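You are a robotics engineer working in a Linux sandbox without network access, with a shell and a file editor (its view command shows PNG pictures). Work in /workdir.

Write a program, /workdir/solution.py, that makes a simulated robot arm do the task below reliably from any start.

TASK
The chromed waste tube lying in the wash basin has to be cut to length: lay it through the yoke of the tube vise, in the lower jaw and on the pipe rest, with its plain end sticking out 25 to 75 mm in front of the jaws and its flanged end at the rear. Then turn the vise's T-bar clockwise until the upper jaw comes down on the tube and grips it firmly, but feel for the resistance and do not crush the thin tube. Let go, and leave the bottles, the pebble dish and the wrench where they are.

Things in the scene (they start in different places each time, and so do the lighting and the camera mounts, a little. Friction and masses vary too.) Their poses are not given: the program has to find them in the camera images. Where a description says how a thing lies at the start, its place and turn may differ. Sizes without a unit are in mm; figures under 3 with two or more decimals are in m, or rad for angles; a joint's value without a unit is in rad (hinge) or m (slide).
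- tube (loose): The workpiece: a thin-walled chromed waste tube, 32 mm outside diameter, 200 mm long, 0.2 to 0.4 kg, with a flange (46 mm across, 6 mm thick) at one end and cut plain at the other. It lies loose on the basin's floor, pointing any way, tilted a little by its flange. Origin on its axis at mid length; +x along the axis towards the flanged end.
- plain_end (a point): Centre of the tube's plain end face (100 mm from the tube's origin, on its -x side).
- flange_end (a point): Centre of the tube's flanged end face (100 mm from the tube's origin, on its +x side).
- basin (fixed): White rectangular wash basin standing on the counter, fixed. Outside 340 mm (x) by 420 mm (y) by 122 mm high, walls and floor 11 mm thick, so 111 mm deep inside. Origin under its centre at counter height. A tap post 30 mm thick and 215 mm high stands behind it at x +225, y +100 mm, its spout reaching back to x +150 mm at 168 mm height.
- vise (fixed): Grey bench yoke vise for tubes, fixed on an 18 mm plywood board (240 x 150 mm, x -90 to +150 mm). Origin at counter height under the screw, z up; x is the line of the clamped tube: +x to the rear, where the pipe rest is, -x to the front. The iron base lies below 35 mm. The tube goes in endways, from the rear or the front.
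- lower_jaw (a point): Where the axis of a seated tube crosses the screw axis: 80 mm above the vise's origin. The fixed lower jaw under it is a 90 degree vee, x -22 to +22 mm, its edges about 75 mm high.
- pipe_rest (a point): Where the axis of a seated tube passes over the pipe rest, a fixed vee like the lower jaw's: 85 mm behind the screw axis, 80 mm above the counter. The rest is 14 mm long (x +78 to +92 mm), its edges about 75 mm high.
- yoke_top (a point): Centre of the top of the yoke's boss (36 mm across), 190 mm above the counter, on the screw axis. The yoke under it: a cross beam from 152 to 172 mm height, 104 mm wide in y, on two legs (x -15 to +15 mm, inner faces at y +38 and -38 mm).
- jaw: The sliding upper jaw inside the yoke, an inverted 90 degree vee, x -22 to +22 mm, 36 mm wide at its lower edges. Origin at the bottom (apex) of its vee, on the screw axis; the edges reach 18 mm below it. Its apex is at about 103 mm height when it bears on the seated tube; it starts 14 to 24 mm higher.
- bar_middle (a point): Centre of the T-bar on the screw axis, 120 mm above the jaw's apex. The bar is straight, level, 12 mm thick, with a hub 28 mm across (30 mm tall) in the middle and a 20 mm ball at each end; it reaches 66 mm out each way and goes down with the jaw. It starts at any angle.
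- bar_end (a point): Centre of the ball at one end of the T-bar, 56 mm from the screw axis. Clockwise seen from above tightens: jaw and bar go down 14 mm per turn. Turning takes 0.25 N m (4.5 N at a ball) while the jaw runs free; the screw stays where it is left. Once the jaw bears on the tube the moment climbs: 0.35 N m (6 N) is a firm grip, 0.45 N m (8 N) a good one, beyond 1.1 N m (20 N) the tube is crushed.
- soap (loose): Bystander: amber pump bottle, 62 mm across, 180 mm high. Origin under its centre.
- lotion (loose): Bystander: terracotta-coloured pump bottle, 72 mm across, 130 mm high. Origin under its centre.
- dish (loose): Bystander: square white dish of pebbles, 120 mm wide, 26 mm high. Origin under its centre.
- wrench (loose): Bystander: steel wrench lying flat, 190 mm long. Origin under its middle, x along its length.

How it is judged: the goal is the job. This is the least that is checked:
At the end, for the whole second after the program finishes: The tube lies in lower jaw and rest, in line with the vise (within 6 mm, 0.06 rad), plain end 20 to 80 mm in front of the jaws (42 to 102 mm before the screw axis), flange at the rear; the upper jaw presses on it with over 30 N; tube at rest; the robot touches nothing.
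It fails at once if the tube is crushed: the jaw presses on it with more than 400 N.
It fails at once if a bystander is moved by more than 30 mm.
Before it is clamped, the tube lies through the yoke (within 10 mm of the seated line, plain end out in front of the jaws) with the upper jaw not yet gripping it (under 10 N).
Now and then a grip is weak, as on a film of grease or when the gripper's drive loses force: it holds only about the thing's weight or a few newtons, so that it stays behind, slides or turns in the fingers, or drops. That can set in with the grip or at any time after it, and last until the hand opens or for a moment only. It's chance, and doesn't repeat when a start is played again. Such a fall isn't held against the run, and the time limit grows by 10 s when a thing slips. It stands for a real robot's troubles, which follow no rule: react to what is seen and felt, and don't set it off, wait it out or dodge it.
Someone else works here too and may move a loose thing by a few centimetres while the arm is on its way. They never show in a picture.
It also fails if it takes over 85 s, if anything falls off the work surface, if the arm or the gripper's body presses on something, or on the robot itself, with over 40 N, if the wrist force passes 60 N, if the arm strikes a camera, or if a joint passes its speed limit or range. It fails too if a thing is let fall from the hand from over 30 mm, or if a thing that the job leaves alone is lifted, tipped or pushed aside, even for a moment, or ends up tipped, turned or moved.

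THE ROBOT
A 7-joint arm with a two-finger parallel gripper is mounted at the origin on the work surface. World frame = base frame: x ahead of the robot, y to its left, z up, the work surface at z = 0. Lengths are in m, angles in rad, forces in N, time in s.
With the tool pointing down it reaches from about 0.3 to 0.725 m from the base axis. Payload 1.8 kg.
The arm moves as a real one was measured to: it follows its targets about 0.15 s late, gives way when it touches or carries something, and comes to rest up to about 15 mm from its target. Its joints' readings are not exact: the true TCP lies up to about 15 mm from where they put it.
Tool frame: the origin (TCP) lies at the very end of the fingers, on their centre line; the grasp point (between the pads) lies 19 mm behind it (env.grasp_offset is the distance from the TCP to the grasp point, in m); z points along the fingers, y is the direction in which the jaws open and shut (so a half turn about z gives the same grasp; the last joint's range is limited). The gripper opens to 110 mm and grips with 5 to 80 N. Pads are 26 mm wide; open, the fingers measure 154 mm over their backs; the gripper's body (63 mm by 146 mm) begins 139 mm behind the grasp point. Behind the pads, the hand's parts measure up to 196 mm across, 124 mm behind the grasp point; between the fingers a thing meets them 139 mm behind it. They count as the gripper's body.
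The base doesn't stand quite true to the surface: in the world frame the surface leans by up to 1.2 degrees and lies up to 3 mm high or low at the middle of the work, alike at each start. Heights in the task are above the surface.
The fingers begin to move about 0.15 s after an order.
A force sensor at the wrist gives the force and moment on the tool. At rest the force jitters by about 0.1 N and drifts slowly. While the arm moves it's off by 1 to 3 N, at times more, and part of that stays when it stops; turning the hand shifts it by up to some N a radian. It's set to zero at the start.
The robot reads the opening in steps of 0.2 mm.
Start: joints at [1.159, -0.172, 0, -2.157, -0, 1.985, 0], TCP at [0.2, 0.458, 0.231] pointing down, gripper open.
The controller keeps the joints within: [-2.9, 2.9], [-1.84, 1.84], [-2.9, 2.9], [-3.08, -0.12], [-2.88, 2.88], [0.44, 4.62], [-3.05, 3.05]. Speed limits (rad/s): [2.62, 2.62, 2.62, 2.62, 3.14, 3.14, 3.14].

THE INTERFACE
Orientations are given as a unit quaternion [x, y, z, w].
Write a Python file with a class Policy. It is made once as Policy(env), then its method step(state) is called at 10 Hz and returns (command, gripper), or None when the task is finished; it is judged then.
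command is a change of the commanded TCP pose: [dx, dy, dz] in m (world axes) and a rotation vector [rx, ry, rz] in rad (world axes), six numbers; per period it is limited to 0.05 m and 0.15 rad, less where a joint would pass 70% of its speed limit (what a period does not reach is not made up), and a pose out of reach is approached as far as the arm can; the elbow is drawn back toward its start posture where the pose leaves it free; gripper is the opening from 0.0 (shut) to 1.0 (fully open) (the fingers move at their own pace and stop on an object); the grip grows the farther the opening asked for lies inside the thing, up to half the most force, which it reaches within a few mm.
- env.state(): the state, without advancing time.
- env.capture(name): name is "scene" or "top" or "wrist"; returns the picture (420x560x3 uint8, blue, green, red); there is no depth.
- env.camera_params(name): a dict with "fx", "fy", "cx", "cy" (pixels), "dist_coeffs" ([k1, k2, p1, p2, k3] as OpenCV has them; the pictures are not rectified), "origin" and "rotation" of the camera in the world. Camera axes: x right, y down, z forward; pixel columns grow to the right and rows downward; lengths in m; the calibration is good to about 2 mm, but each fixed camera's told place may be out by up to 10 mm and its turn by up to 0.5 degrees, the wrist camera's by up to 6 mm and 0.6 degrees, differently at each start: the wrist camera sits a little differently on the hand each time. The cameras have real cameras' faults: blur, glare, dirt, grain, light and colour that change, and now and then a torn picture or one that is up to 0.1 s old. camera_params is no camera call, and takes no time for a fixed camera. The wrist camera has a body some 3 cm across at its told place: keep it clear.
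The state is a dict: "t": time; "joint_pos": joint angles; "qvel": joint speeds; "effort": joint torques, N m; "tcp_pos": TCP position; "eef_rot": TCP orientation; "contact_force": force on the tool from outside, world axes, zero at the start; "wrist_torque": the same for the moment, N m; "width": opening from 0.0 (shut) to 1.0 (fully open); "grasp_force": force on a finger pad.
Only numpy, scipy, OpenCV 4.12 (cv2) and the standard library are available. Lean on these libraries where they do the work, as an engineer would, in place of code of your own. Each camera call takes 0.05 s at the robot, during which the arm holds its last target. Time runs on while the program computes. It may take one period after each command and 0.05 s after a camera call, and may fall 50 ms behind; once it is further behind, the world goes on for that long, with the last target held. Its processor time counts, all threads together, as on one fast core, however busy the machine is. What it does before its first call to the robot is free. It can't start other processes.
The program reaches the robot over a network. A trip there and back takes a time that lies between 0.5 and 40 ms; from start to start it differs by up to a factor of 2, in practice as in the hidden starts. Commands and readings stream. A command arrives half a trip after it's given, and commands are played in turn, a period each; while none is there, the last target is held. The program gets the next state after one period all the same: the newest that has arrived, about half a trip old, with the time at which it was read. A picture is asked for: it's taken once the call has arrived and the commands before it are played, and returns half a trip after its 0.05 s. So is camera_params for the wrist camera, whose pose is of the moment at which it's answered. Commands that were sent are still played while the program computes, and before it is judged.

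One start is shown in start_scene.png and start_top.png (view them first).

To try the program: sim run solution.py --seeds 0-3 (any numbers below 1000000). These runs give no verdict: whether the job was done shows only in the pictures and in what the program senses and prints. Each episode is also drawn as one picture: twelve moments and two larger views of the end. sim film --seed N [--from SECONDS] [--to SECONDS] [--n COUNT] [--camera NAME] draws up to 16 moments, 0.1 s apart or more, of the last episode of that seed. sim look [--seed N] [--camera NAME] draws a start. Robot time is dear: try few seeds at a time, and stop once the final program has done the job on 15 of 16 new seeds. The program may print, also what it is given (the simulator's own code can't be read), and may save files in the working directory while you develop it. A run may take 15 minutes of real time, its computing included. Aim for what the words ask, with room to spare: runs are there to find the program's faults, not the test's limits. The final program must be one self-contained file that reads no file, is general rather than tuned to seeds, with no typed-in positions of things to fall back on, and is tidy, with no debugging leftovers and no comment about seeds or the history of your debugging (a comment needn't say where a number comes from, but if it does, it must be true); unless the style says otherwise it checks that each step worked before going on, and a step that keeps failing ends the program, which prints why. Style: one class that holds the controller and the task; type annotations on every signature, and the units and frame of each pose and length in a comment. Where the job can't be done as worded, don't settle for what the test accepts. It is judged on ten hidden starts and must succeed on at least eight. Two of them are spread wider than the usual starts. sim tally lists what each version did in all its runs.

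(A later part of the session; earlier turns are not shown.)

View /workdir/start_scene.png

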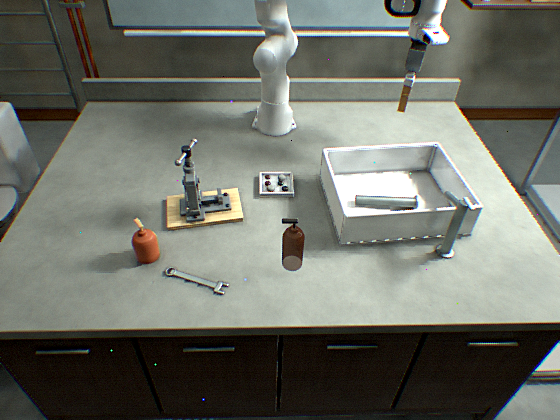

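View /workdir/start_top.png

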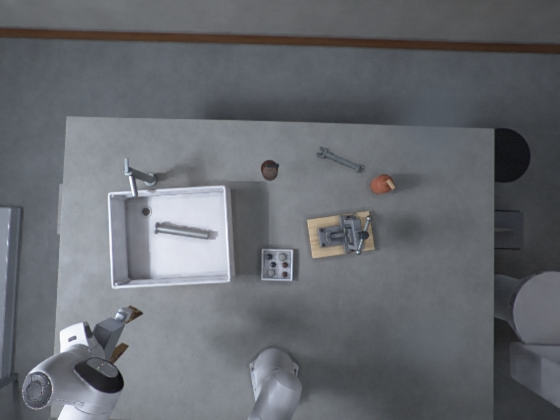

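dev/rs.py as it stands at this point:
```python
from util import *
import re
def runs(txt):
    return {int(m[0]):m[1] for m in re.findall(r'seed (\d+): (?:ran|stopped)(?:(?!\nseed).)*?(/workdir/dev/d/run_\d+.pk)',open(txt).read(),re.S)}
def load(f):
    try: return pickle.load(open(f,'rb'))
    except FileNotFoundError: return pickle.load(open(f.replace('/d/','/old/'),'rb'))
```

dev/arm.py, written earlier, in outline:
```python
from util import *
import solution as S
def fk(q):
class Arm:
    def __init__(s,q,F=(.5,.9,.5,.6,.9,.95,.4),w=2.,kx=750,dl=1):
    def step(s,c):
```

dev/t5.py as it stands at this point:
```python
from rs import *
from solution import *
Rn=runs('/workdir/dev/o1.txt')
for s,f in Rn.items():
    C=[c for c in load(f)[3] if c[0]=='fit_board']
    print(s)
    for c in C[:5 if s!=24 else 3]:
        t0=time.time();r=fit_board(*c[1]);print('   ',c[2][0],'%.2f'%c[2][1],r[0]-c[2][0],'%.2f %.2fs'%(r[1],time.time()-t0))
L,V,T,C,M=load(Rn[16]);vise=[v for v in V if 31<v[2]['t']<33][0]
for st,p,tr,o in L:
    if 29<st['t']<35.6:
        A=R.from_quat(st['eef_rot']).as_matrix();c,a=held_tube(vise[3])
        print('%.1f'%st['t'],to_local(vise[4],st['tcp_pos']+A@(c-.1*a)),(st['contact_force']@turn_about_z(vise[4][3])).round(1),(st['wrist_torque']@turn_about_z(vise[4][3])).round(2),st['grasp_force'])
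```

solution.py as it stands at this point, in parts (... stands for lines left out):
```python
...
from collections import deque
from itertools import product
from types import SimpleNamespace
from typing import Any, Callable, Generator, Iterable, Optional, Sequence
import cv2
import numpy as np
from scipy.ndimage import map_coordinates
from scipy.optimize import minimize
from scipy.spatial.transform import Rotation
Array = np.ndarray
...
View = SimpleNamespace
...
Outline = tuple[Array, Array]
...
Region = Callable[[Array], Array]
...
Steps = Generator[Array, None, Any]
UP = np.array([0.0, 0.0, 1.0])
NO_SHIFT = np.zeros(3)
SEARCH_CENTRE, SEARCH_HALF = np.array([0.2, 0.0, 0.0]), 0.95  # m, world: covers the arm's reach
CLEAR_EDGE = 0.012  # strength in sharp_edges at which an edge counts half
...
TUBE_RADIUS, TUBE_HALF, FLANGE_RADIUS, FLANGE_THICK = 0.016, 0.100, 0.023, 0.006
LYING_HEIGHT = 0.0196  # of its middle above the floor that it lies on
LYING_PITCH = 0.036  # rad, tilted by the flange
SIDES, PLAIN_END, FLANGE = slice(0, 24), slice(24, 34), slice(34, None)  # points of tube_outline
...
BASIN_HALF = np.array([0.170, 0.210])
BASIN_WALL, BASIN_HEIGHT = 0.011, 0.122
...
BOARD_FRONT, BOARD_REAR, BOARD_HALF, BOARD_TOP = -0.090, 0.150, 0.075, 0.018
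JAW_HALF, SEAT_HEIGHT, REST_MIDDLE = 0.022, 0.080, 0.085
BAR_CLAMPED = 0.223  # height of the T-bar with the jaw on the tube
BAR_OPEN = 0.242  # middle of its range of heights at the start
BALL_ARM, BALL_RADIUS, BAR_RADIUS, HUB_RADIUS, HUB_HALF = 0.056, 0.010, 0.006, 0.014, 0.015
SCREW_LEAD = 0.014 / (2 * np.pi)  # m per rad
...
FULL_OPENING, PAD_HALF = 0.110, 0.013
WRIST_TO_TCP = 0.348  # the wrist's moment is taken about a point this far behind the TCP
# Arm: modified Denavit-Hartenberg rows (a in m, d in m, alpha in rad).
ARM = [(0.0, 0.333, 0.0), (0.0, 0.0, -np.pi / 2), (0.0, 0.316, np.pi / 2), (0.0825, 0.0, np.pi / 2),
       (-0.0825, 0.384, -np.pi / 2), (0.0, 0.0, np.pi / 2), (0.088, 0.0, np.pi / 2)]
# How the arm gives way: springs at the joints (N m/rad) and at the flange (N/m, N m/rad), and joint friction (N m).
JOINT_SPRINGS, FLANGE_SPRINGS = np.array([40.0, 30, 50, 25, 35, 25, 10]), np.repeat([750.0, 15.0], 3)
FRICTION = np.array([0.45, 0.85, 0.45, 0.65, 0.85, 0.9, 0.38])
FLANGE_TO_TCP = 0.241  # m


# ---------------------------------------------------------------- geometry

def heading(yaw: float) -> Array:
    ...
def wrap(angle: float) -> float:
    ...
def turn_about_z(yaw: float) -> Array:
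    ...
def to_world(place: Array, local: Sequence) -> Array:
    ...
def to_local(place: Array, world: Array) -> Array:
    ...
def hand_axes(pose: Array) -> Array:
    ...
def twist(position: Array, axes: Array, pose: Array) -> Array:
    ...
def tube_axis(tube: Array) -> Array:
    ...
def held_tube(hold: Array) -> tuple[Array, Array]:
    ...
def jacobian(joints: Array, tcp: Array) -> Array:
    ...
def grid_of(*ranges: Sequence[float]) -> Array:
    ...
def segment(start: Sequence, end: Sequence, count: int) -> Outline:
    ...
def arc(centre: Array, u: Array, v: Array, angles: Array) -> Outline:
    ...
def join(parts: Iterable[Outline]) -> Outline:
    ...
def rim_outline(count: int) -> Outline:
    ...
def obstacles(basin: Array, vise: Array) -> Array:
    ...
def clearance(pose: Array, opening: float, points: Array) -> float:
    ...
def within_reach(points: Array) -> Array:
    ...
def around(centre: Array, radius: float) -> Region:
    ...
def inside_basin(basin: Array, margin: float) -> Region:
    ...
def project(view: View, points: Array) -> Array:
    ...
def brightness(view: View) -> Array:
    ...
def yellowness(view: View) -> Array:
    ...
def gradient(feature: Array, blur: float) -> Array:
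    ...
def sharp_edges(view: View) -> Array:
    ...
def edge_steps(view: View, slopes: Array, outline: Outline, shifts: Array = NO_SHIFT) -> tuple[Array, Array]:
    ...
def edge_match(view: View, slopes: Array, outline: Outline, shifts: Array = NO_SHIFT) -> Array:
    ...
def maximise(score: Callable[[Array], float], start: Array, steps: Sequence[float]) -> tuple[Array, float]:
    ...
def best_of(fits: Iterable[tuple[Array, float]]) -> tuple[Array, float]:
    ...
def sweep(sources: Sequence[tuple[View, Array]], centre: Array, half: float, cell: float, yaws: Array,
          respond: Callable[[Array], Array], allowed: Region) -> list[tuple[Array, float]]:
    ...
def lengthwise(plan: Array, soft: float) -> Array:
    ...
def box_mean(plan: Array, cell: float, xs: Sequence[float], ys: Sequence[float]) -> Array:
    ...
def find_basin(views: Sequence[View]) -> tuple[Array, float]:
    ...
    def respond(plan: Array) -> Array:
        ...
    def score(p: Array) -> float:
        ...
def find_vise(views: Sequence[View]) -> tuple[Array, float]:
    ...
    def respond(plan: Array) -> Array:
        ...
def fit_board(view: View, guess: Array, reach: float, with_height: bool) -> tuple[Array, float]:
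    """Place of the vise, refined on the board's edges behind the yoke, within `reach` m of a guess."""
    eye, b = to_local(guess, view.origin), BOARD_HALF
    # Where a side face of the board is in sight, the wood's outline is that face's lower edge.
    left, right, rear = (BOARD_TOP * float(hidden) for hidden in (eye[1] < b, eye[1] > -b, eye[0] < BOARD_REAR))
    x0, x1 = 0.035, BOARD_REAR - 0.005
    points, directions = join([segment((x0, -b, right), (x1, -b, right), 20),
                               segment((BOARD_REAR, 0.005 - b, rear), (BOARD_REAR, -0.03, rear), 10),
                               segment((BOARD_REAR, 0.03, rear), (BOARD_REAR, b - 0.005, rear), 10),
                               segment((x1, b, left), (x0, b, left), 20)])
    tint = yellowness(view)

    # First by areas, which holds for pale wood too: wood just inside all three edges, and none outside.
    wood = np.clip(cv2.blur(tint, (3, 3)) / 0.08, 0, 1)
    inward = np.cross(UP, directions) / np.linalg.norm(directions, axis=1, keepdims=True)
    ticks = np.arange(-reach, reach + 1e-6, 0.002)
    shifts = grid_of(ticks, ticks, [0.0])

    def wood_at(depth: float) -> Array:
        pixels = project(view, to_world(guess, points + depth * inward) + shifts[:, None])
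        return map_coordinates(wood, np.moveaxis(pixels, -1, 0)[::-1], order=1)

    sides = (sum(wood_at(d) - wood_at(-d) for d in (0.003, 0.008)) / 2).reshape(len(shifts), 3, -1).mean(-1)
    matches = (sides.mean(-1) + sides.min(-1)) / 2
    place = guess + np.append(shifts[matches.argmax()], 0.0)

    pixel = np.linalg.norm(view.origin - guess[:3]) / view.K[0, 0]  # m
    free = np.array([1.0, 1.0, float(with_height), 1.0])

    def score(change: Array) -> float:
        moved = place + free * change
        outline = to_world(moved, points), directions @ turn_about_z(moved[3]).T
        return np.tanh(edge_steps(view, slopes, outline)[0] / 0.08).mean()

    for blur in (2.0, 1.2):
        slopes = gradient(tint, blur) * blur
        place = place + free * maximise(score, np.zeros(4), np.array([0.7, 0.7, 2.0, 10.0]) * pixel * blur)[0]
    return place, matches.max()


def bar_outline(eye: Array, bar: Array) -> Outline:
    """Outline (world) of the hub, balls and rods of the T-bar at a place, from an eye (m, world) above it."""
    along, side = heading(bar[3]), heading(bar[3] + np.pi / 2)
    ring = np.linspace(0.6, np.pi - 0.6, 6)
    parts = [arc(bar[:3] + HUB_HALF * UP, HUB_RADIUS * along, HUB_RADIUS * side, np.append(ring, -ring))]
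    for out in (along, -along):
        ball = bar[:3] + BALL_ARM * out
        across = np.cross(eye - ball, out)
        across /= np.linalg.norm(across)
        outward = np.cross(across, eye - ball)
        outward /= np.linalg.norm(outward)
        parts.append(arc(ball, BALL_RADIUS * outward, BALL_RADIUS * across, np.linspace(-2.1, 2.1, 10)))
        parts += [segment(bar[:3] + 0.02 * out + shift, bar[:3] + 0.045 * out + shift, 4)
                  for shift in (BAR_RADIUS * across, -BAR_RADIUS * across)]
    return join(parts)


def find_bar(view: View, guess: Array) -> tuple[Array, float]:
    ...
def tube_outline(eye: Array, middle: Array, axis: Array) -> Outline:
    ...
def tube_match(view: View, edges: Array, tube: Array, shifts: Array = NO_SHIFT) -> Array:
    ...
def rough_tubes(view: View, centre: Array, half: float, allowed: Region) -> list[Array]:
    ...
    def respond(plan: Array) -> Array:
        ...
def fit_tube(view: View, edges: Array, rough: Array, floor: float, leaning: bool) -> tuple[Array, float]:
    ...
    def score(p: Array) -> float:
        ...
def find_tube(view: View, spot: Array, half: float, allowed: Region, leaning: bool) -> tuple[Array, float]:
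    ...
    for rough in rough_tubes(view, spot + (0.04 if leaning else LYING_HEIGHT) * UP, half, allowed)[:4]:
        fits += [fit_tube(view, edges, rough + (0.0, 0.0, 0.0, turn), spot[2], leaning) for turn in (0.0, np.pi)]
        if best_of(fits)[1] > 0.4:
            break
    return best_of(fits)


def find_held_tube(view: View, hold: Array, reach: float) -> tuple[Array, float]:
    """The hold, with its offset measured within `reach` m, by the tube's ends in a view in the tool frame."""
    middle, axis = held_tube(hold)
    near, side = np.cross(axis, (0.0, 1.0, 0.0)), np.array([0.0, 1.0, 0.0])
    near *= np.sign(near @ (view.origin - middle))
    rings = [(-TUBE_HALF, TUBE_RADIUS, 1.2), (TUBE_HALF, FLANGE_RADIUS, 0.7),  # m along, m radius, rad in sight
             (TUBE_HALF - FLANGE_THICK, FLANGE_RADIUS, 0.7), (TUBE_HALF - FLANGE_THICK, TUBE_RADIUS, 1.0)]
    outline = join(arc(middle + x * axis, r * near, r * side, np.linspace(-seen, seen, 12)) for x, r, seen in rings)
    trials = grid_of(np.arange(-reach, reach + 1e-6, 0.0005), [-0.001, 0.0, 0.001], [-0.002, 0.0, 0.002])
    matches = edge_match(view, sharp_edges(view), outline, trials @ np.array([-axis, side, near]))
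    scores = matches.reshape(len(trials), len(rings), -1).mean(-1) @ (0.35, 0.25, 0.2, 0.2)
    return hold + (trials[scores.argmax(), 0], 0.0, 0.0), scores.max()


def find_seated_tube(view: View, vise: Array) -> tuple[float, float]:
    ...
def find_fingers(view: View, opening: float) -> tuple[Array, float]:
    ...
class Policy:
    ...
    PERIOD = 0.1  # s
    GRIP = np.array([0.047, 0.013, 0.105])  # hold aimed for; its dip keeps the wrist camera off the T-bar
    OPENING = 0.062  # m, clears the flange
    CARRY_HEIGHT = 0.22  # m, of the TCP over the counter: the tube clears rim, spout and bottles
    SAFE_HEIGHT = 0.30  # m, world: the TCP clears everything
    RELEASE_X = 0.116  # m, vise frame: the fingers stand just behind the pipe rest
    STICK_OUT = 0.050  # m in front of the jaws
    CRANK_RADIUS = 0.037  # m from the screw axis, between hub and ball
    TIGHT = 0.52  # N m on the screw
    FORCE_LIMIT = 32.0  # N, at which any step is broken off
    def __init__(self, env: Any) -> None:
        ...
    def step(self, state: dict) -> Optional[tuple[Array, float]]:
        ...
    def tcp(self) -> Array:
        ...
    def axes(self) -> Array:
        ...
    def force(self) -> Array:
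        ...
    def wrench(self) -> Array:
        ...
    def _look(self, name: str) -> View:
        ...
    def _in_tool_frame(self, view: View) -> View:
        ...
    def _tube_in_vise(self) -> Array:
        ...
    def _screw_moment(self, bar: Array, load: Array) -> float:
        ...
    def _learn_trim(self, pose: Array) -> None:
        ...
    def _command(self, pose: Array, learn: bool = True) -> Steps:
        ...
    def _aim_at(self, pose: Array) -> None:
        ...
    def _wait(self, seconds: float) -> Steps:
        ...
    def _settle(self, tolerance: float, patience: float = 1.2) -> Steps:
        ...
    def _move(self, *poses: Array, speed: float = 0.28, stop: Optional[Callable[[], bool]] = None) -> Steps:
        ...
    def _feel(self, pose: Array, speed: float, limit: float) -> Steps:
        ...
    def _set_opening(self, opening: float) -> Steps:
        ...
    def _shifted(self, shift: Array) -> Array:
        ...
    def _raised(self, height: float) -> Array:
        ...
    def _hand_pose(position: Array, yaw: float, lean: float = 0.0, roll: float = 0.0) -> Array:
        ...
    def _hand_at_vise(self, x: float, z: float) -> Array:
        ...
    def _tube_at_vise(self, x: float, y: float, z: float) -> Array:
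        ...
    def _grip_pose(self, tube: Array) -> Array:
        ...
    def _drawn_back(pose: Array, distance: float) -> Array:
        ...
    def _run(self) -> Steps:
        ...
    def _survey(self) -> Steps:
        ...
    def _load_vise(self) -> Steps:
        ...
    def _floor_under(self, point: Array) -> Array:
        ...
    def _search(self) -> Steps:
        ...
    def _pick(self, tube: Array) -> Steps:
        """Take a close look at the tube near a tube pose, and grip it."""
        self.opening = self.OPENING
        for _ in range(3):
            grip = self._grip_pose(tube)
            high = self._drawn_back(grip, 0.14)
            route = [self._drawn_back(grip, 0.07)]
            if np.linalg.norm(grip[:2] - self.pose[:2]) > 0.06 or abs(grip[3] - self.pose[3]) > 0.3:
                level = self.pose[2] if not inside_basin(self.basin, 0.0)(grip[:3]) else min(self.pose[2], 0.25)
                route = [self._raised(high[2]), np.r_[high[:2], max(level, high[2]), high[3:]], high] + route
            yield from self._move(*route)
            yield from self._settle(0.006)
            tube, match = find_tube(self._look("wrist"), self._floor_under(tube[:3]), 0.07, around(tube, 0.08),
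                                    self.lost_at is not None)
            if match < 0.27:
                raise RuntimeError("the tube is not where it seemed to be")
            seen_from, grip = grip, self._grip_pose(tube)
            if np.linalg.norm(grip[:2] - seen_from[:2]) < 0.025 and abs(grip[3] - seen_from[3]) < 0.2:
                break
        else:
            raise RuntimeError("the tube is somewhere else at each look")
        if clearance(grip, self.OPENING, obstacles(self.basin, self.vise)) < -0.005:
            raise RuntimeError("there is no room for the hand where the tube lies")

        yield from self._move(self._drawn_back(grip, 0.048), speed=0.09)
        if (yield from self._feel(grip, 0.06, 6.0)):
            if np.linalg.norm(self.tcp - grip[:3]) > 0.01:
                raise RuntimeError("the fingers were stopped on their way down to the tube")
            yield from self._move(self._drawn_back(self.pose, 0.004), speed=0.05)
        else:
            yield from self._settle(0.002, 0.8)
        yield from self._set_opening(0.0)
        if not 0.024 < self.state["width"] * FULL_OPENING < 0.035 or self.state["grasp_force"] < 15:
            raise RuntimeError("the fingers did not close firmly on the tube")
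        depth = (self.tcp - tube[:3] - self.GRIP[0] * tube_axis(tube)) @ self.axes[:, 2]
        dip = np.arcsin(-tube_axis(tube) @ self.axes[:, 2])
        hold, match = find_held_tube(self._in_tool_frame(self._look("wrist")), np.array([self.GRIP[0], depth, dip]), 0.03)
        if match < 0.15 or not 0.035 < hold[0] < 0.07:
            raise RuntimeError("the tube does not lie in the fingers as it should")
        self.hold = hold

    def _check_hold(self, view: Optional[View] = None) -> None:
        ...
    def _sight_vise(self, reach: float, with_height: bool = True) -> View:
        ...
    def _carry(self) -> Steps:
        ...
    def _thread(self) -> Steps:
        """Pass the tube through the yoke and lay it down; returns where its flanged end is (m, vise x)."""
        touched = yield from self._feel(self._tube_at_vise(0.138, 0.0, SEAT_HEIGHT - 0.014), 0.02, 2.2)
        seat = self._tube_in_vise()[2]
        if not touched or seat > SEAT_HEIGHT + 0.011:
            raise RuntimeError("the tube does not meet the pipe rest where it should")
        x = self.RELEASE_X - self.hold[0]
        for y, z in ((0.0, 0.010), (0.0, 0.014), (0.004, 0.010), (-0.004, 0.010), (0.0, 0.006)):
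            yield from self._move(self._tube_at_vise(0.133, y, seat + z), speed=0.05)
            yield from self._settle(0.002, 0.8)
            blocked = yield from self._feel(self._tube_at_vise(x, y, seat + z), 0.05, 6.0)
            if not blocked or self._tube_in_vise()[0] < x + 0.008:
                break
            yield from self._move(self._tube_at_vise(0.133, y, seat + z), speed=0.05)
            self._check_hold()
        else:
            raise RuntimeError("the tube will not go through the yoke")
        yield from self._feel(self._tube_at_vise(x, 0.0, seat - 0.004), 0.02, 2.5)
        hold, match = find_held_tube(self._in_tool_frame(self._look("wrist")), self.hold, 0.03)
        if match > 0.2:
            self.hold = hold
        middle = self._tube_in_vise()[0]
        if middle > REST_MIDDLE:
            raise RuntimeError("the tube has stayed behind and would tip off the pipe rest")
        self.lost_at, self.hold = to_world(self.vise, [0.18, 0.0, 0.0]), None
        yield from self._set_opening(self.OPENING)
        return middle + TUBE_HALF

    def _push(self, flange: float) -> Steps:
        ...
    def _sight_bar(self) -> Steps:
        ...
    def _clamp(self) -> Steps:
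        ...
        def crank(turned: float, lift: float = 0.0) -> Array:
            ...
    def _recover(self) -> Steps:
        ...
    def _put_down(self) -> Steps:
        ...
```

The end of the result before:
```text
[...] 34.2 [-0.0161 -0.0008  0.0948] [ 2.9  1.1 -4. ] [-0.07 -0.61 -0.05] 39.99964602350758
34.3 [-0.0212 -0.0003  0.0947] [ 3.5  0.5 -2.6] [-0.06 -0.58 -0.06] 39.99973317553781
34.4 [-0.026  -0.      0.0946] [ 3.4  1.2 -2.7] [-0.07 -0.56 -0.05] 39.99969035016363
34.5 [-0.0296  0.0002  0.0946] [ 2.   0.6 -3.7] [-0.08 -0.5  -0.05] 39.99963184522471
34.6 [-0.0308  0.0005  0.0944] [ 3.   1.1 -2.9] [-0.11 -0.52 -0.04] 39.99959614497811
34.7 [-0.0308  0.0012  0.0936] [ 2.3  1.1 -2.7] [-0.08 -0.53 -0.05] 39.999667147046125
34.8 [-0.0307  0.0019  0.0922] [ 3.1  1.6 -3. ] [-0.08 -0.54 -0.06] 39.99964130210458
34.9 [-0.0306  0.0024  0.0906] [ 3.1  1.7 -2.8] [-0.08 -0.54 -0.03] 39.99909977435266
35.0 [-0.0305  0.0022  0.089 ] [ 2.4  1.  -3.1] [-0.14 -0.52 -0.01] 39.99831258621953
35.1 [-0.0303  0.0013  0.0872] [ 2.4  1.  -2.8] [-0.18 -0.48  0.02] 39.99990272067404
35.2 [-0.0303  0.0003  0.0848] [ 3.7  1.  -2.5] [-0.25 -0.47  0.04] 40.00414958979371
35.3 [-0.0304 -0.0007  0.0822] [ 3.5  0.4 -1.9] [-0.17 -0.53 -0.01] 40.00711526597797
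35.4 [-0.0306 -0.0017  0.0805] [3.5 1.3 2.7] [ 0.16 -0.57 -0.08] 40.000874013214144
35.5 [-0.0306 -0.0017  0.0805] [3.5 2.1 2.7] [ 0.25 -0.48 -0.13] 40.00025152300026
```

```bash
cd /workdir; cat > dev/t6.py <<'E'
from rs import *
from solution import *
Rn=runs('/workdir/dev/o1.txt')
L,V,T,C,M=load(Rn[16]);I=[]
vise=[v for v in V if 31<v[2]['t']<33][0][4]
for n,v,st,h,_,b in V:
  if 28<st['t']<36:
    A=R.from_quat(st['eef_rot']).as_matrix();c,a=held_tube(h)
    jaw=[[x,y,.0574+abs(y)] for x in(.022,.078,.092) for y in(-.0176,0,.0176)]+[[.015,y,z] for y in(-.038,.038) for z in(.06,.08,.1)]
    I.append(draw(v,[tube_outline(v.origin,st['tcp_pos']+A@c,A@a)[0],to_world(vise,jaw)],(200,0,360,200),4))
mont(I,3)
C=[c for c in load(Rn[24])[3] if c[0]=='fit_board'];c=C[2];print(c[1][1],fit_board(*c[1]))
E
python3 dev/t6.py
```

View /workdir/m.png

```text
[ 0.4787 -0.2237  0.      1.5599] (array([ 0.4711, -0.225 , -0.0368,  1.5454]), np.float32(0.27388984))
```

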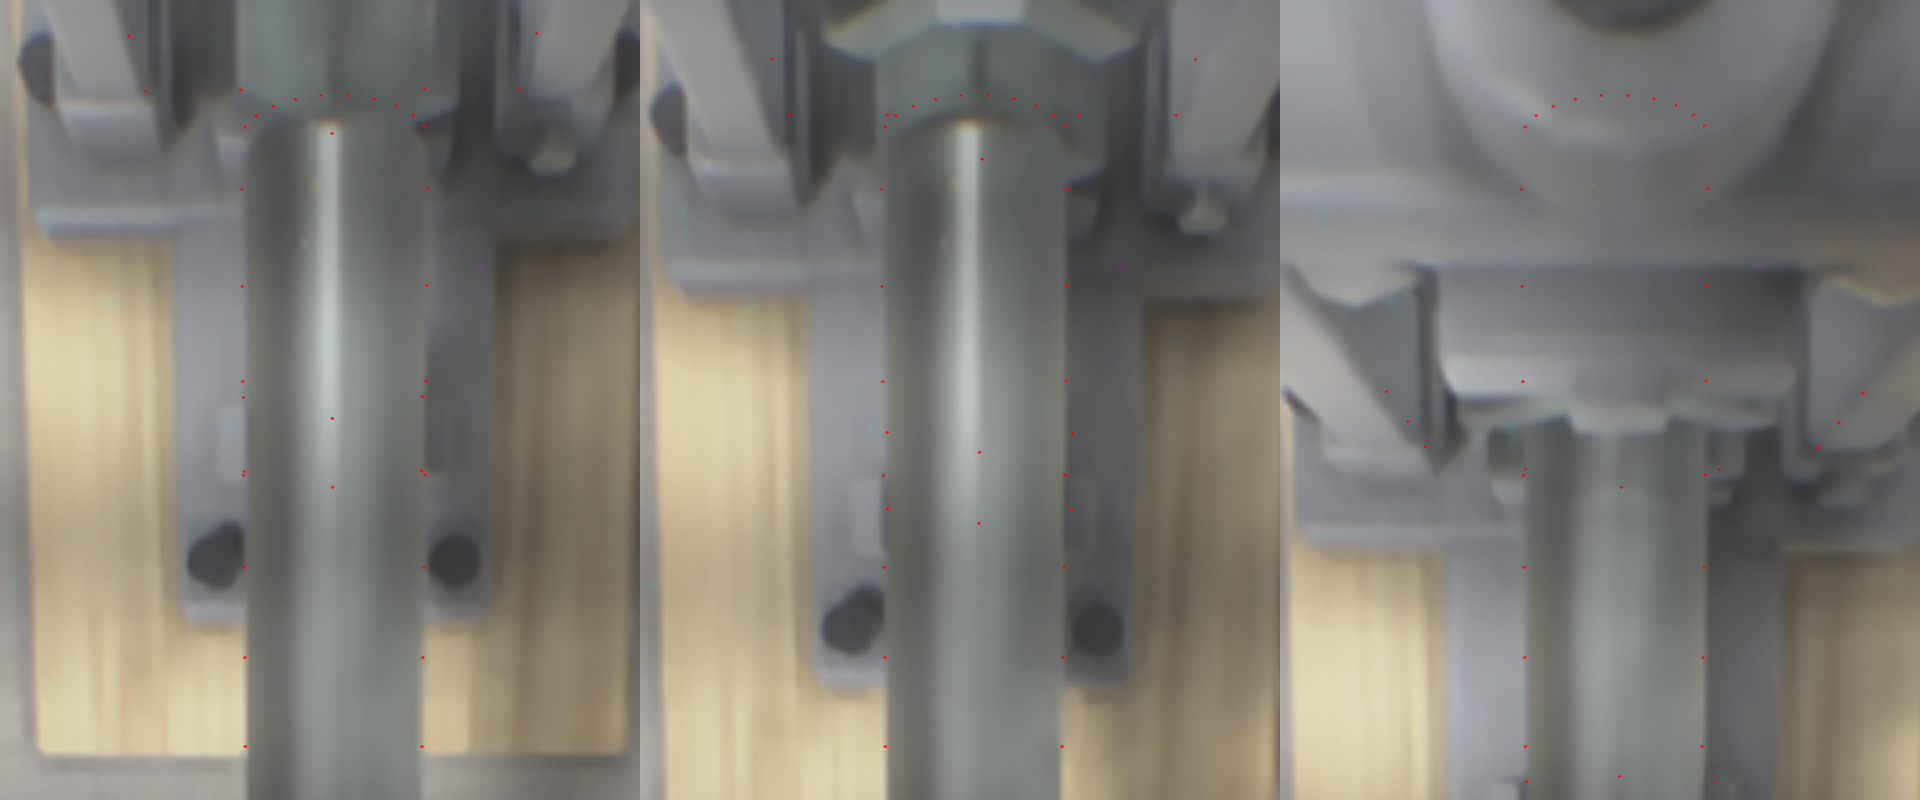

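```bash
cd /workdir; cat > dev/t7.py <<'E'
from rs import *
from solution import *
Rn=runs(sys.argv[1])
def parts(view,hold):
    middle, axis = held_tube(hold); near, side = np.cross(axis, (0.0, 1.0, 0.0)), np.array([0.0, 1.0, 0.0]); near *= np.sign(near @ (view.origin - middle))
    rings = [(-TUBE_HALF, TUBE_RADIUS, 1.2), (TUBE_HALF, FLANGE_RADIUS, 0.7),(TUBE_HALF - FLANGE_THICK, FLANGE_RADIUS, 0.7), (TUBE_HALF - FLANGE_THICK, TUBE_RADIUS, 1.0)]
    o = join(arc(middle + x * axis, r * near, r * side, np.linspace(-seen, seen, 12)) for x, r, seen in rings)
    tr = grid_of(np.arange(-.008,.008,.00025), [-0.001, 0.0, 0.001]);e=sharp_edges(view)
    m=edge_match(view,e,o,tr@np.array([-axis,side])).reshape(len(tr),4,-1).mean(-1)
    f=m[:,1:].mean(1)
    return '%4.1f(%.2f) %4.1f(%.2f) |'%(tr[m[:,0].argmax(),0]*1e3,m[:,0].max(),tr[f.argmax(),0]*1e3,f.max())
for s,f in Rn.items():
    D=load(f);C=[c for c in D[3] if c[0]=='find_held_tube']
    if s==16: C=C[4:]
    h=C[0][1][1]
    print(s,'%.1fN'%-np.median([l[0]['contact_force'][2] for l in D[0] if l[0]['grasp_force']>30]),*[parts(c[1][0],h) for c in C[:5]],[t.split()[-1] for t in D[2] if 'feel True' in t and '[' in t][-2:])
E
python3 dev/t7.py dev/o1.txt
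```

```text
14 2.2N -2.2(0.33)  5.3(0.17) | -2.7(0.36) -1.0(0.23) | -2.0(0.39) -1.5(0.44) | -2.7(0.27) -1.2(0.38) |  5.8(0.09) -1.2(0.42) | ['0.0781]', '0.0792]']
15 3.0N -0.7(0.68)  0.3(0.40) | -1.7(0.54)  0.3(0.37) | -2.0(0.24)  0.0(0.44) | -3.5(0.24)  0.0(0.53) | -1.2(0.07)  0.3(0.43) | ['0.0822]', '0.0811]']
16 3.0N -0.5(0.53)  0.5(0.34) | -2.0(0.77)  0.3(0.33) | -2.2(0.44)  0.0(0.35) | -3.2(0.23)  0.0(0.35) | -2.5(0.30)  0.0(0.33) | ['0.0904]', '0.0805]']
17 3.1N  2.0(0.38)  2.0(0.39) | -1.2(0.31)  1.8(0.32) | -0.7(0.40)  1.5(0.37) | -2.5(0.13)  1.5(0.37) | -0.7(0.12)  1.8(0.41) | ['0.0788]', '0.0792]']
18 2.9N -0.7(0.23) -0.7(0.41) | -0.7(0.65) -1.0(0.35) | -0.5(0.22) -1.0(0.38) | -2.0(0.11) -1.0(0.42) | -5.7(0.10) -0.7(0.39) | ['0.0784]', '0.0778]']
19 3.2N  1.0(0.67)  1.8(0.35) |  0.5(0.64)  1.5(0.29) | -1.5(0.25)  1.5(0.32) | -1.5(0.15)  1.3(0.39) | -5.7(0.03)  1.5(0.36) | ['0.0794]', ']']
20 1.8N  0.0(0.36) -0.2(0.25) |  1.0(0.49) -0.2(0.37) |  0.0(0.37) -0.2(0.51) | -1.2(0.17) -0.5(0.58) |  1.5(0.09) -0.5(0.57) | ['0.0771]', '0.0778]']
21 2.2N  1.3(0.45)  1.8(0.32) |  0.5(0.80)  1.5(0.33) |  0.3(0.17)  1.5(0.46) | -1.7(0.12)  1.5(0.41) | -6.0(0.10)  1.5(0.43) | ['0.0799]', '0.0799]']
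22 2.9N -3.0(0.52) -1.7(0.39) | -3.5(0.77) -1.7(0.38) | -3.5(0.37) -1.7(0.41) | -5.0(0.16) -1.7(0.40) |  0.3(0.02) -1.5(0.40) | ['0.0789]', '0.0799]']
23 3.1N  0.3(0.65)  0.8(0.27) | -1.2(0.38) -0.2(0.41) | -1.0(0.35)  0.5(0.29) | -0.5(0.12)  0.3(0.44) |  7.8(0.06)  0.3(0.38) | ['0.0763]', '0.0763]']
24 2.9N  1.0(0.62)  1.0(0.35) |  0.3(0.58)  1.0(0.49) |  0.3(0.31)  1.8(0.40) |  2.8(0.16) -0.5(0.41) |  2.0(0.39) -0.5(0.42) | ['0.0715]', '0.0681]']
25 2.4N -2.5(0.44) -2.0(0.44) | -2.7(0.42) -2.0(0.30) | -3.5(0.49) -2.5(0.45) | -3.5(0.20) -2.5(0.42) | -8.0(0.05) -2.2(0.44) | [']', '0.0806]']
```

```bash
cd /workdir; cat > dev/fitarm.py <<'E'
from arm import *
from rs import runs,load
from multiprocessing import Pool
Rn=runs('/workdir/dev/o1.txt'); LL=[load(Rn[s])[0] for s in (14,17,19,22)]
def res(a):
    x,i=a;L=LL[i];A=Arm(L[0][0]['joint_pos'],F=x[:7],w=x[7],kx=x[8]*1000,dl=3);E=[]
    p0=A.p.copy();r0=A.r
    wt=-np.median([l[0]['contact_force'][2] for l in L if l[0]['grasp_force']>30])
    for k in range(len(L)-1):
        st,p,tr,o=L[k]
        if st['t']>24: break
        P=p[:3]+tr[:3];Rr=R.from_rotvec(tr[3:])*R.from_matrix(S.hand_axes(p))
        A.w=x[7]-st['contact_force'][2]
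        if k and st['t']-L[k-1][0]['t']<.13 and L[k+1][0]['t']-st['t']>.15: A.step(np.zeros(6))
        A.step(np.r_[P-p0,(Rr*r0.inv()).as_rotvec()]);p0,r0=P,Rr
        s=A.state();n=L[k+1][0]
        w=1.*(np.abs(n['qvel']).max()<.25)*(n['t']-st['t']<.13)
        E.append(w*np.r_[s['tcp_pos']-n['tcp_pos'],.25*(R.from_quat(s['eef_rot'])*R.from_quat(n['eef_rot']).inv()).as_rotvec()])
    return np.array(E).ravel()*1e3
x=np.array([.7,1,.7,.9,.9,.95,.4,1.5,.75])
with Pool(4) as p:
    f=lambda x:np.concatenate(p.map(res,[(x,i) for i in range(4)]))
    from scipy.optimize import least_squares
    print(np.sqrt((f(x)**2).mean()))
    r=least_squares(f,x,diff_step=.08,loss='soft_l1',max_nfev=7);print(r.x,np.sqrt((r.fun**2).mean()))
E
time OMP_NUM_THREADS=1 python3 dev/fitarm.py
```

```text
1.5424754990995817
[-0.0121  1.2079  2.2642  0.6562  0.8157  0.8579  0.4083  1.5178  0.6794] 1.3572294264761364

real	0m35.209s
user	2m13.475s
sys	0m0.210s
```

```bash
cd /workdir; cat > dev/tune3.py <<'E'
from arm import *
import itertools
from multiprocessing import Pool
def trial(a):
  (x0,v,fs,x1),i=a; rng=np.random.default_rng(i)
  S.FRICTION=np.array([.45,fs,.45,.65,.82,.86,.38])
  arm=Arm(Q0,dl=3,w=rng.uniform(3,5),kx=700,F=np.array([.6,1.2,.6,.66,.82,.86,.41])*rng.uniform(.9,1.1,7)); P=S.Policy(None); P.state=arm.state(); P.vise=np.array([rng.uniform(.46,.6),rng.uniform(-.35,-.18),0.01,rng.uniform(1.25,1.8)]); out=[]
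  def task():
    P._aim_at(np.r_[P.tcp,np.arctan2(P.axes[1,0],P.axes[0,0]),0,0]);P.sent=(P.tcp,R.from_matrix(P.axes))
    P.hold=P.GRIP;T=P._tube_at_vise
    yield from P._move(T(.21,0,.22));yield from P._settle(.01)
    yield from P._move(T(.15,0,.165),T(.143,0,.097),speed=.16);yield from P._settle(.003,.8)
    P.vise[0]+=rng.normal()*.002
    yield from P._move(T(x1,0,.078),speed=.02);yield from P._move(T(x0,0,.0905),speed=.05);yield from P._settle(.002,.8)
    n=0
    for c in P._move(T(.07,0,.0905),speed=v):
        yield c; c,ax=S.held_tube(P.hold); nose=S.to_local(P.vise,P.tcp+P.axes@(c-.1*ax))
        if nose[0]<.024: out.append(abs(nose[1])+abs(nose[2]-.0905))
        if len(out)==2: return
  P.task=task()
  while (r:=P.step(arm.state())) is not None: arm.step(r[0])
  return max(out)*1e3
T=[(x0,v,fs,x1) for (x0,x1) in((.133,.138),(.126,.14),(.15,.145)) for v in(.05,.03) for fs in(.85,1.1)]
with Pool(4) as p: r=np.array(p.map(trial,[(t,i) for t in T for i in range(16)])).reshape(len(T),-1)
for t,x in zip(T,r): print(t,x.mean().round(1),x.max().round(1))
E
OMP_NUM_THREADS=1 python3 dev/tune3.py; python3 - <<'E'
import sys;sys.path.insert(0,'/workdir/dev')
from rs import *
from solution import *
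for s,f in runs('/workdir/dev/o1.txt').items():
    L,V,T,C,M=load(f)
    if s==24: continue
    v=[x for x in V if x[3] is not None][-1];c,a=held_tube(v[3])
    N=np.array([to_local(v[4],st['tcp_pos']+R.from_quat(st['eef_rot']).apply(c-.1*a)) for st,*_ in L if st['t']<v[2]['t']])
    k=np.flatnonzero(N[:,0]>.022)[-1];print(s,N[k,1:],N[k+1,1:],np.abs(N[k:,1]).max().round(4))
E
```

```text
(0.133, 0.05, 0.85, 0.138) 3.1 4.6
(0.133, 0.05, 1.1, 0.138) 3.3 4.6
(0.133, 0.03, 0.85, 0.138) 2.7 3.8
(0.133, 0.03, 1.1, 0.138) 2.9 4.3
(0.126, 0.05, 0.85, 0.14) 2.2 4.1
(0.126, 0.05, 1.1, 0.14) 2.3 3.9
(0.126, 0.03, 0.85, 0.14) 1.7 3.6
(0.126, 0.03, 1.1, 0.14) 1.9 3.1
(0.15, 0.05, 0.85, 0.145) 2.3 4.2
(0.15, 0.05, 1.1, 0.145) 2.5 4.5
(0.15, 0.03, 0.85, 0.145) 1.6 3.8
(0.15, 0.03, 1.1, 0.145) 2.0 3.7
14 [0.0041 0.0873] [0.0049 0.0888] 0.005
15 [0.0005 0.092 ] [0.0011 0.0918] 0.0018
16 [-0.0019  0.0944] [-0.0042  0.0935] 0.0053
17 [0.0017 0.0889] [-0.      0.0885] 0.0017
18 [0.0034 0.0878] [0.0013 0.0877] 0.0034
19 [-0.0016  0.0896] [-0.0028  0.0896] 0.0035
20 [0.0016 0.0881] [-0.0001  0.0886] 0.0022
21 [0.0044 0.0894] [0.003  0.0898] 0.0044
22 [0.0031 0.0887] [0.0052 0.0887] 0.0058
23 [0.0035 0.0863] [0.0029 0.0867] 0.0035
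25 [0.0036 0.0878] [0.0044 0.0883] 0.0044
```

```bash
cd /workdir; python3 - <<'E'
s=open('solution.py').read()
def rep(a,b):
    global s
    assert a in s,a
    s=s.replace(a,b)
a=s.index('    # First by areas'); b=s.index('def bar_outline(')
s=s[:a]+'''    inward = np.cross(UP, directions) / np.linalg.norm(directions, axis=1, keepdims=True)

    def sample(feature: Array, place: Array, depth: float, shifts: Array = NO_SHIFT) -> Array:
        pixels = project(view, to_world(place, points + depth * inward) + shifts[..., None, :])
        return map_coordinates(feature, np.moveaxis(pixels, -1, 0)[::-1], order=1)

    # First by areas, which holds for pale wood too: wood just inside all three edges, and none outside.
    wood = np.clip(cv2.blur(tint, (3, 3)) / 0.08, 0, 1)
    ticks = np.arange(-reach, reach + 1e-6, 0.002)
    shifts = grid_of(ticks, ticks, [0.0])
    steps = np.mean([sample(wood, guess, d, shifts) - sample(wood, guess, -d, shifts) for d in (0.003, 0.008)], axis=0)
    sides = steps.reshape(len(shifts), 3, -1).mean(-1)
    matches = (sides.mean(-1) + sides.min(-1)) / 2
    place = guess + np.append(shifts[matches.argmax()], 0.0)

    # Then by edges, with the tint cut off at the wood's own, so that its grain and shadows drop out.
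    wood = np.minimum(tint / max(np.percentile(sample(tint, place, 0.008), 25), 0.05), 1.0)
    edges = sharp_edges(view)
    pixel = np.linalg.norm(view.origin - guess[:3]) / view.K[0, 0]  # m
    free = np.array([1.0, 1.0, float(with_height), 1.0])

    def score(change: Array) -> float:
        moved = place + free * change
        outline = to_world(moved, points), directions @ turn_about_z(moved[3]).T
        return (np.tanh(edge_steps(view, slopes, outline)[0] / 0.4).mean()
                + 0.15 * edge_match(view, edges, outline).mean() - ((moved[2] - guess[2]) / 0.15) ** 2)

    for blur in (2.0, 1.2):
        slopes = gradient(wood, blur) * blur
        place = place + free * maximise(score, np.zeros(4), np.array([0.7, 0.7, 2.0, 10.0]) * pixel * blur)[0]
    return place, matches.max()


'''+s[b:]
rep("    tint = yellowness(view)\n\n    inward","    tint = yellowness(view)\n    inward")
a=s.index("        for y, z in ((0.0, 0.010)"); b=s.index("            if not blocked or")
s=s[:a]+'''        for y, z in ((0.0, 0.012), (0.0, 0.016), (0.0, 0.008), (0.004, 0.012), (-0.004, 0.012)):  # m off the seat
            # A run-up gives the joints time to come unstuck before the plain end reaches the jaws.
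            yield from self._move(self._tube_at_vise(0.15, y, seat + z), speed=0.05)
            blocked = yield from self._feel(self._tube_at_vise(x, y, seat + z), 0.035, 6.0)
'''+s[b:]
rep('''            yield from self._move(self._tube_at_vise(0.133, y, seat + z), speed=0.05)
            self._check_hold()''','''            yield from self._move(self._tube_at_vise(0.135, y, seat + z), speed=0.05)
            self._check_hold()''')
rep("self._tube_at_vise(0.138, 0.0, SEAT_HEIGHT - 0.014)","self._tube_at_vise(0.143, 0.0, SEAT_HEIGHT - 0.014)")
rep("FRICTION = np.array([0.45, 0.85, 0.45, 0.65, 0.85, 0.9, 0.38])","FRICTION = np.array([0.45, 0.9, 0.45, 0.65, 0.82, 0.86, 0.38])")
open('solution.py','w').write(s)
E
sed -i '/^L,V,T,C,M=load(Rn\[16\])/,$d' dev/t5.py; python3 dev/t5.py | awk '/^[0-9]/{n=0;print;next}{n++; if(n>2)print}'
```

```text
14
    [ 0.5274 -0.3086  0.0146  1.7489] 0.37 [ 0.0002  0.0001 -0.0003  0.0031] 0.55 0.05s
    [ 0.5285 -0.3042  0.0111  1.7509] 0.35 [-0.0001  0.     -0.0003 -0.0006] 0.90 0.03s
    [ 0.5283 -0.311   0.0111  1.7434] 0.35 [-0.0002  0.0002  0.     -0.0027] 0.85 0.03s
15
    [ 0.4986 -0.2512  0.0112  1.2885] 0.41 [-0.0003 -0.0002 -0.0025  0.0029] 0.63 0.04s
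    [ 0.4996 -0.2503  0.0083  1.2906] 0.42 [0.     0.     0.0001 0.001 ] 0.93 0.03s
    [ 0.5008 -0.2545  0.0083  1.2883] 0.32 [ 0.0004 -0.0003  0.      0.004 ] 0.72 0.02s
16
    [ 0.5895 -0.2043  0.0107  1.4603] 0.39 [ 0.0001  0.0001 -0.0001  0.0005] 0.62 0.04s
    [ 0.59   -0.205   0.0119  1.4597] 0.38 [ 0.0002  0.0009 -0.0004  0.0024] 0.76 0.04s
    [ 0.5919 -0.2034  0.0087  1.4617] 0.37 [0.0004 0.0002 0.0002 0.0035] 0.93 0.02s
17
    [ 0.5806 -0.2785  0.0127  1.4686] 0.35 [ 0.0001  0.0001 -0.0003  0.0011] 0.54 0.04s
    [ 0.5835 -0.2734  0.0113  1.4702] 0.38 [-0.0001  0.0001 -0.0004 -0.0013] 0.93 0.02s
    [ 0.5825 -0.2806  0.0113  1.4587] 0.38 [-0.      0.      0.      0.0009] 0.89 0.03s
18
    [ 0.4827 -0.2809  0.0129  1.3093] 0.34 [ 0.0003  0.0004 -0.      0.002 ] 0.73 0.04s
    [ 0.4846 -0.2791  0.0114  1.3113] 0.37 [0.0001 0.0004 0.0002 0.0009] 0.94 0.02s
    [ 0.4836 -0.2837  0.0114  1.2972] 0.36 [0.0001 0.     0.     0.0006] 0.69 0.03s
19
    [ 0.5695 -0.1844  0.0124  1.2918] 0.43 [ 0.0004  0.0004 -0.0003  0.0022] 0.62 0.04s
    [ 0.5716 -0.183   0.0107  1.2965] 0.42 [-0.      0.0001  0.0002 -0.0007] 0.93 0.02s
    [ 0.5744 -0.1904  0.0107  1.2959] 0.44 [ 0.0001 -0.0002  0.     -0.0001] 0.88 0.03s
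20
    [ 0.4804 -0.2297  0.0114  1.5521] 0.40 [0.0002 0.0002 0.0001 0.0009] 0.58 0.04s
    [ 0.483  -0.2281  0.0098  1.5642] 0.42 [0.0003 0.0002 0.0002 0.0023] 0.87 0.02s
    [ 0.4826 -0.2333  0.0098  1.5505] 0.40 [ 0.     -0.      0.      0.0005] 0.79 0.02s
21
    [ 0.5002 -0.2864  0.0123  1.3157] 0.36 [0.0002 0.0001 0.     0.0028] 0.56 0.04s
    [ 0.5032 -0.2845  0.0107  1.3214] 0.37 [-0.0002  0.0002  0.0001 -0.002 ] 0.88 0.02s
    [ 0.5005 -0.2903  0.0107  1.3081] 0.36 [-0.0002  0.0001  0.     -0.0006] 0.81 0.03s
22
    [ 0.5424 -0.3375  0.0163  1.6243] 0.36 [-0.0003  0.0003 -0.0001 -0.0026] 0.53 0.04s
    [ 0.5483 -0.3347  0.0122  1.6433] 0.37 [-0.0001 -0.      0.0001 -0.0007] 0.95 0.02s
    [ 0.5472 -0.3423  0.0122  1.6414] 0.35 [-0. -0.  0.  0.] 0.86 0.03s
23
    [ 0.579  -0.2478  0.0168  1.3147] 0.23 [0.0015 0.0029 0.0019 0.0024] 0.27 0.05s
    [ 0.5823 -0.2497  0.0138  1.322 ] 0.24 [0.0007 0.0008 0.0013 0.0004] 0.45 0.02s
    [ 0.5801 -0.2671  0.0138  1.3156] 0.13 [ 0.0021  0.0132  0.     -0.0002] 0.20 0.03s
24
    [ 0.4882 -0.2659 -0.0273  1.5293] 0.10 [-0.0104  0.045   0.0238  0.0272] 0.27 0.04s
25
    [ 0.5174 -0.3456  0.0152  1.4765] 0.37 [-0.0001 -0.     -0.0005  0.0003] 0.56 0.04s
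    [ 0.5176 -0.3427  0.0112  1.4766] 0.35 [ 0.0004  0.0001 -0.0001  0.0037] 0.93 0.02s
    [ 0.5162 -0.3499  0.0112  1.4648] 0.36 [ 0.0001 -0.      0.      0.0004] 0.85 0.03s
```

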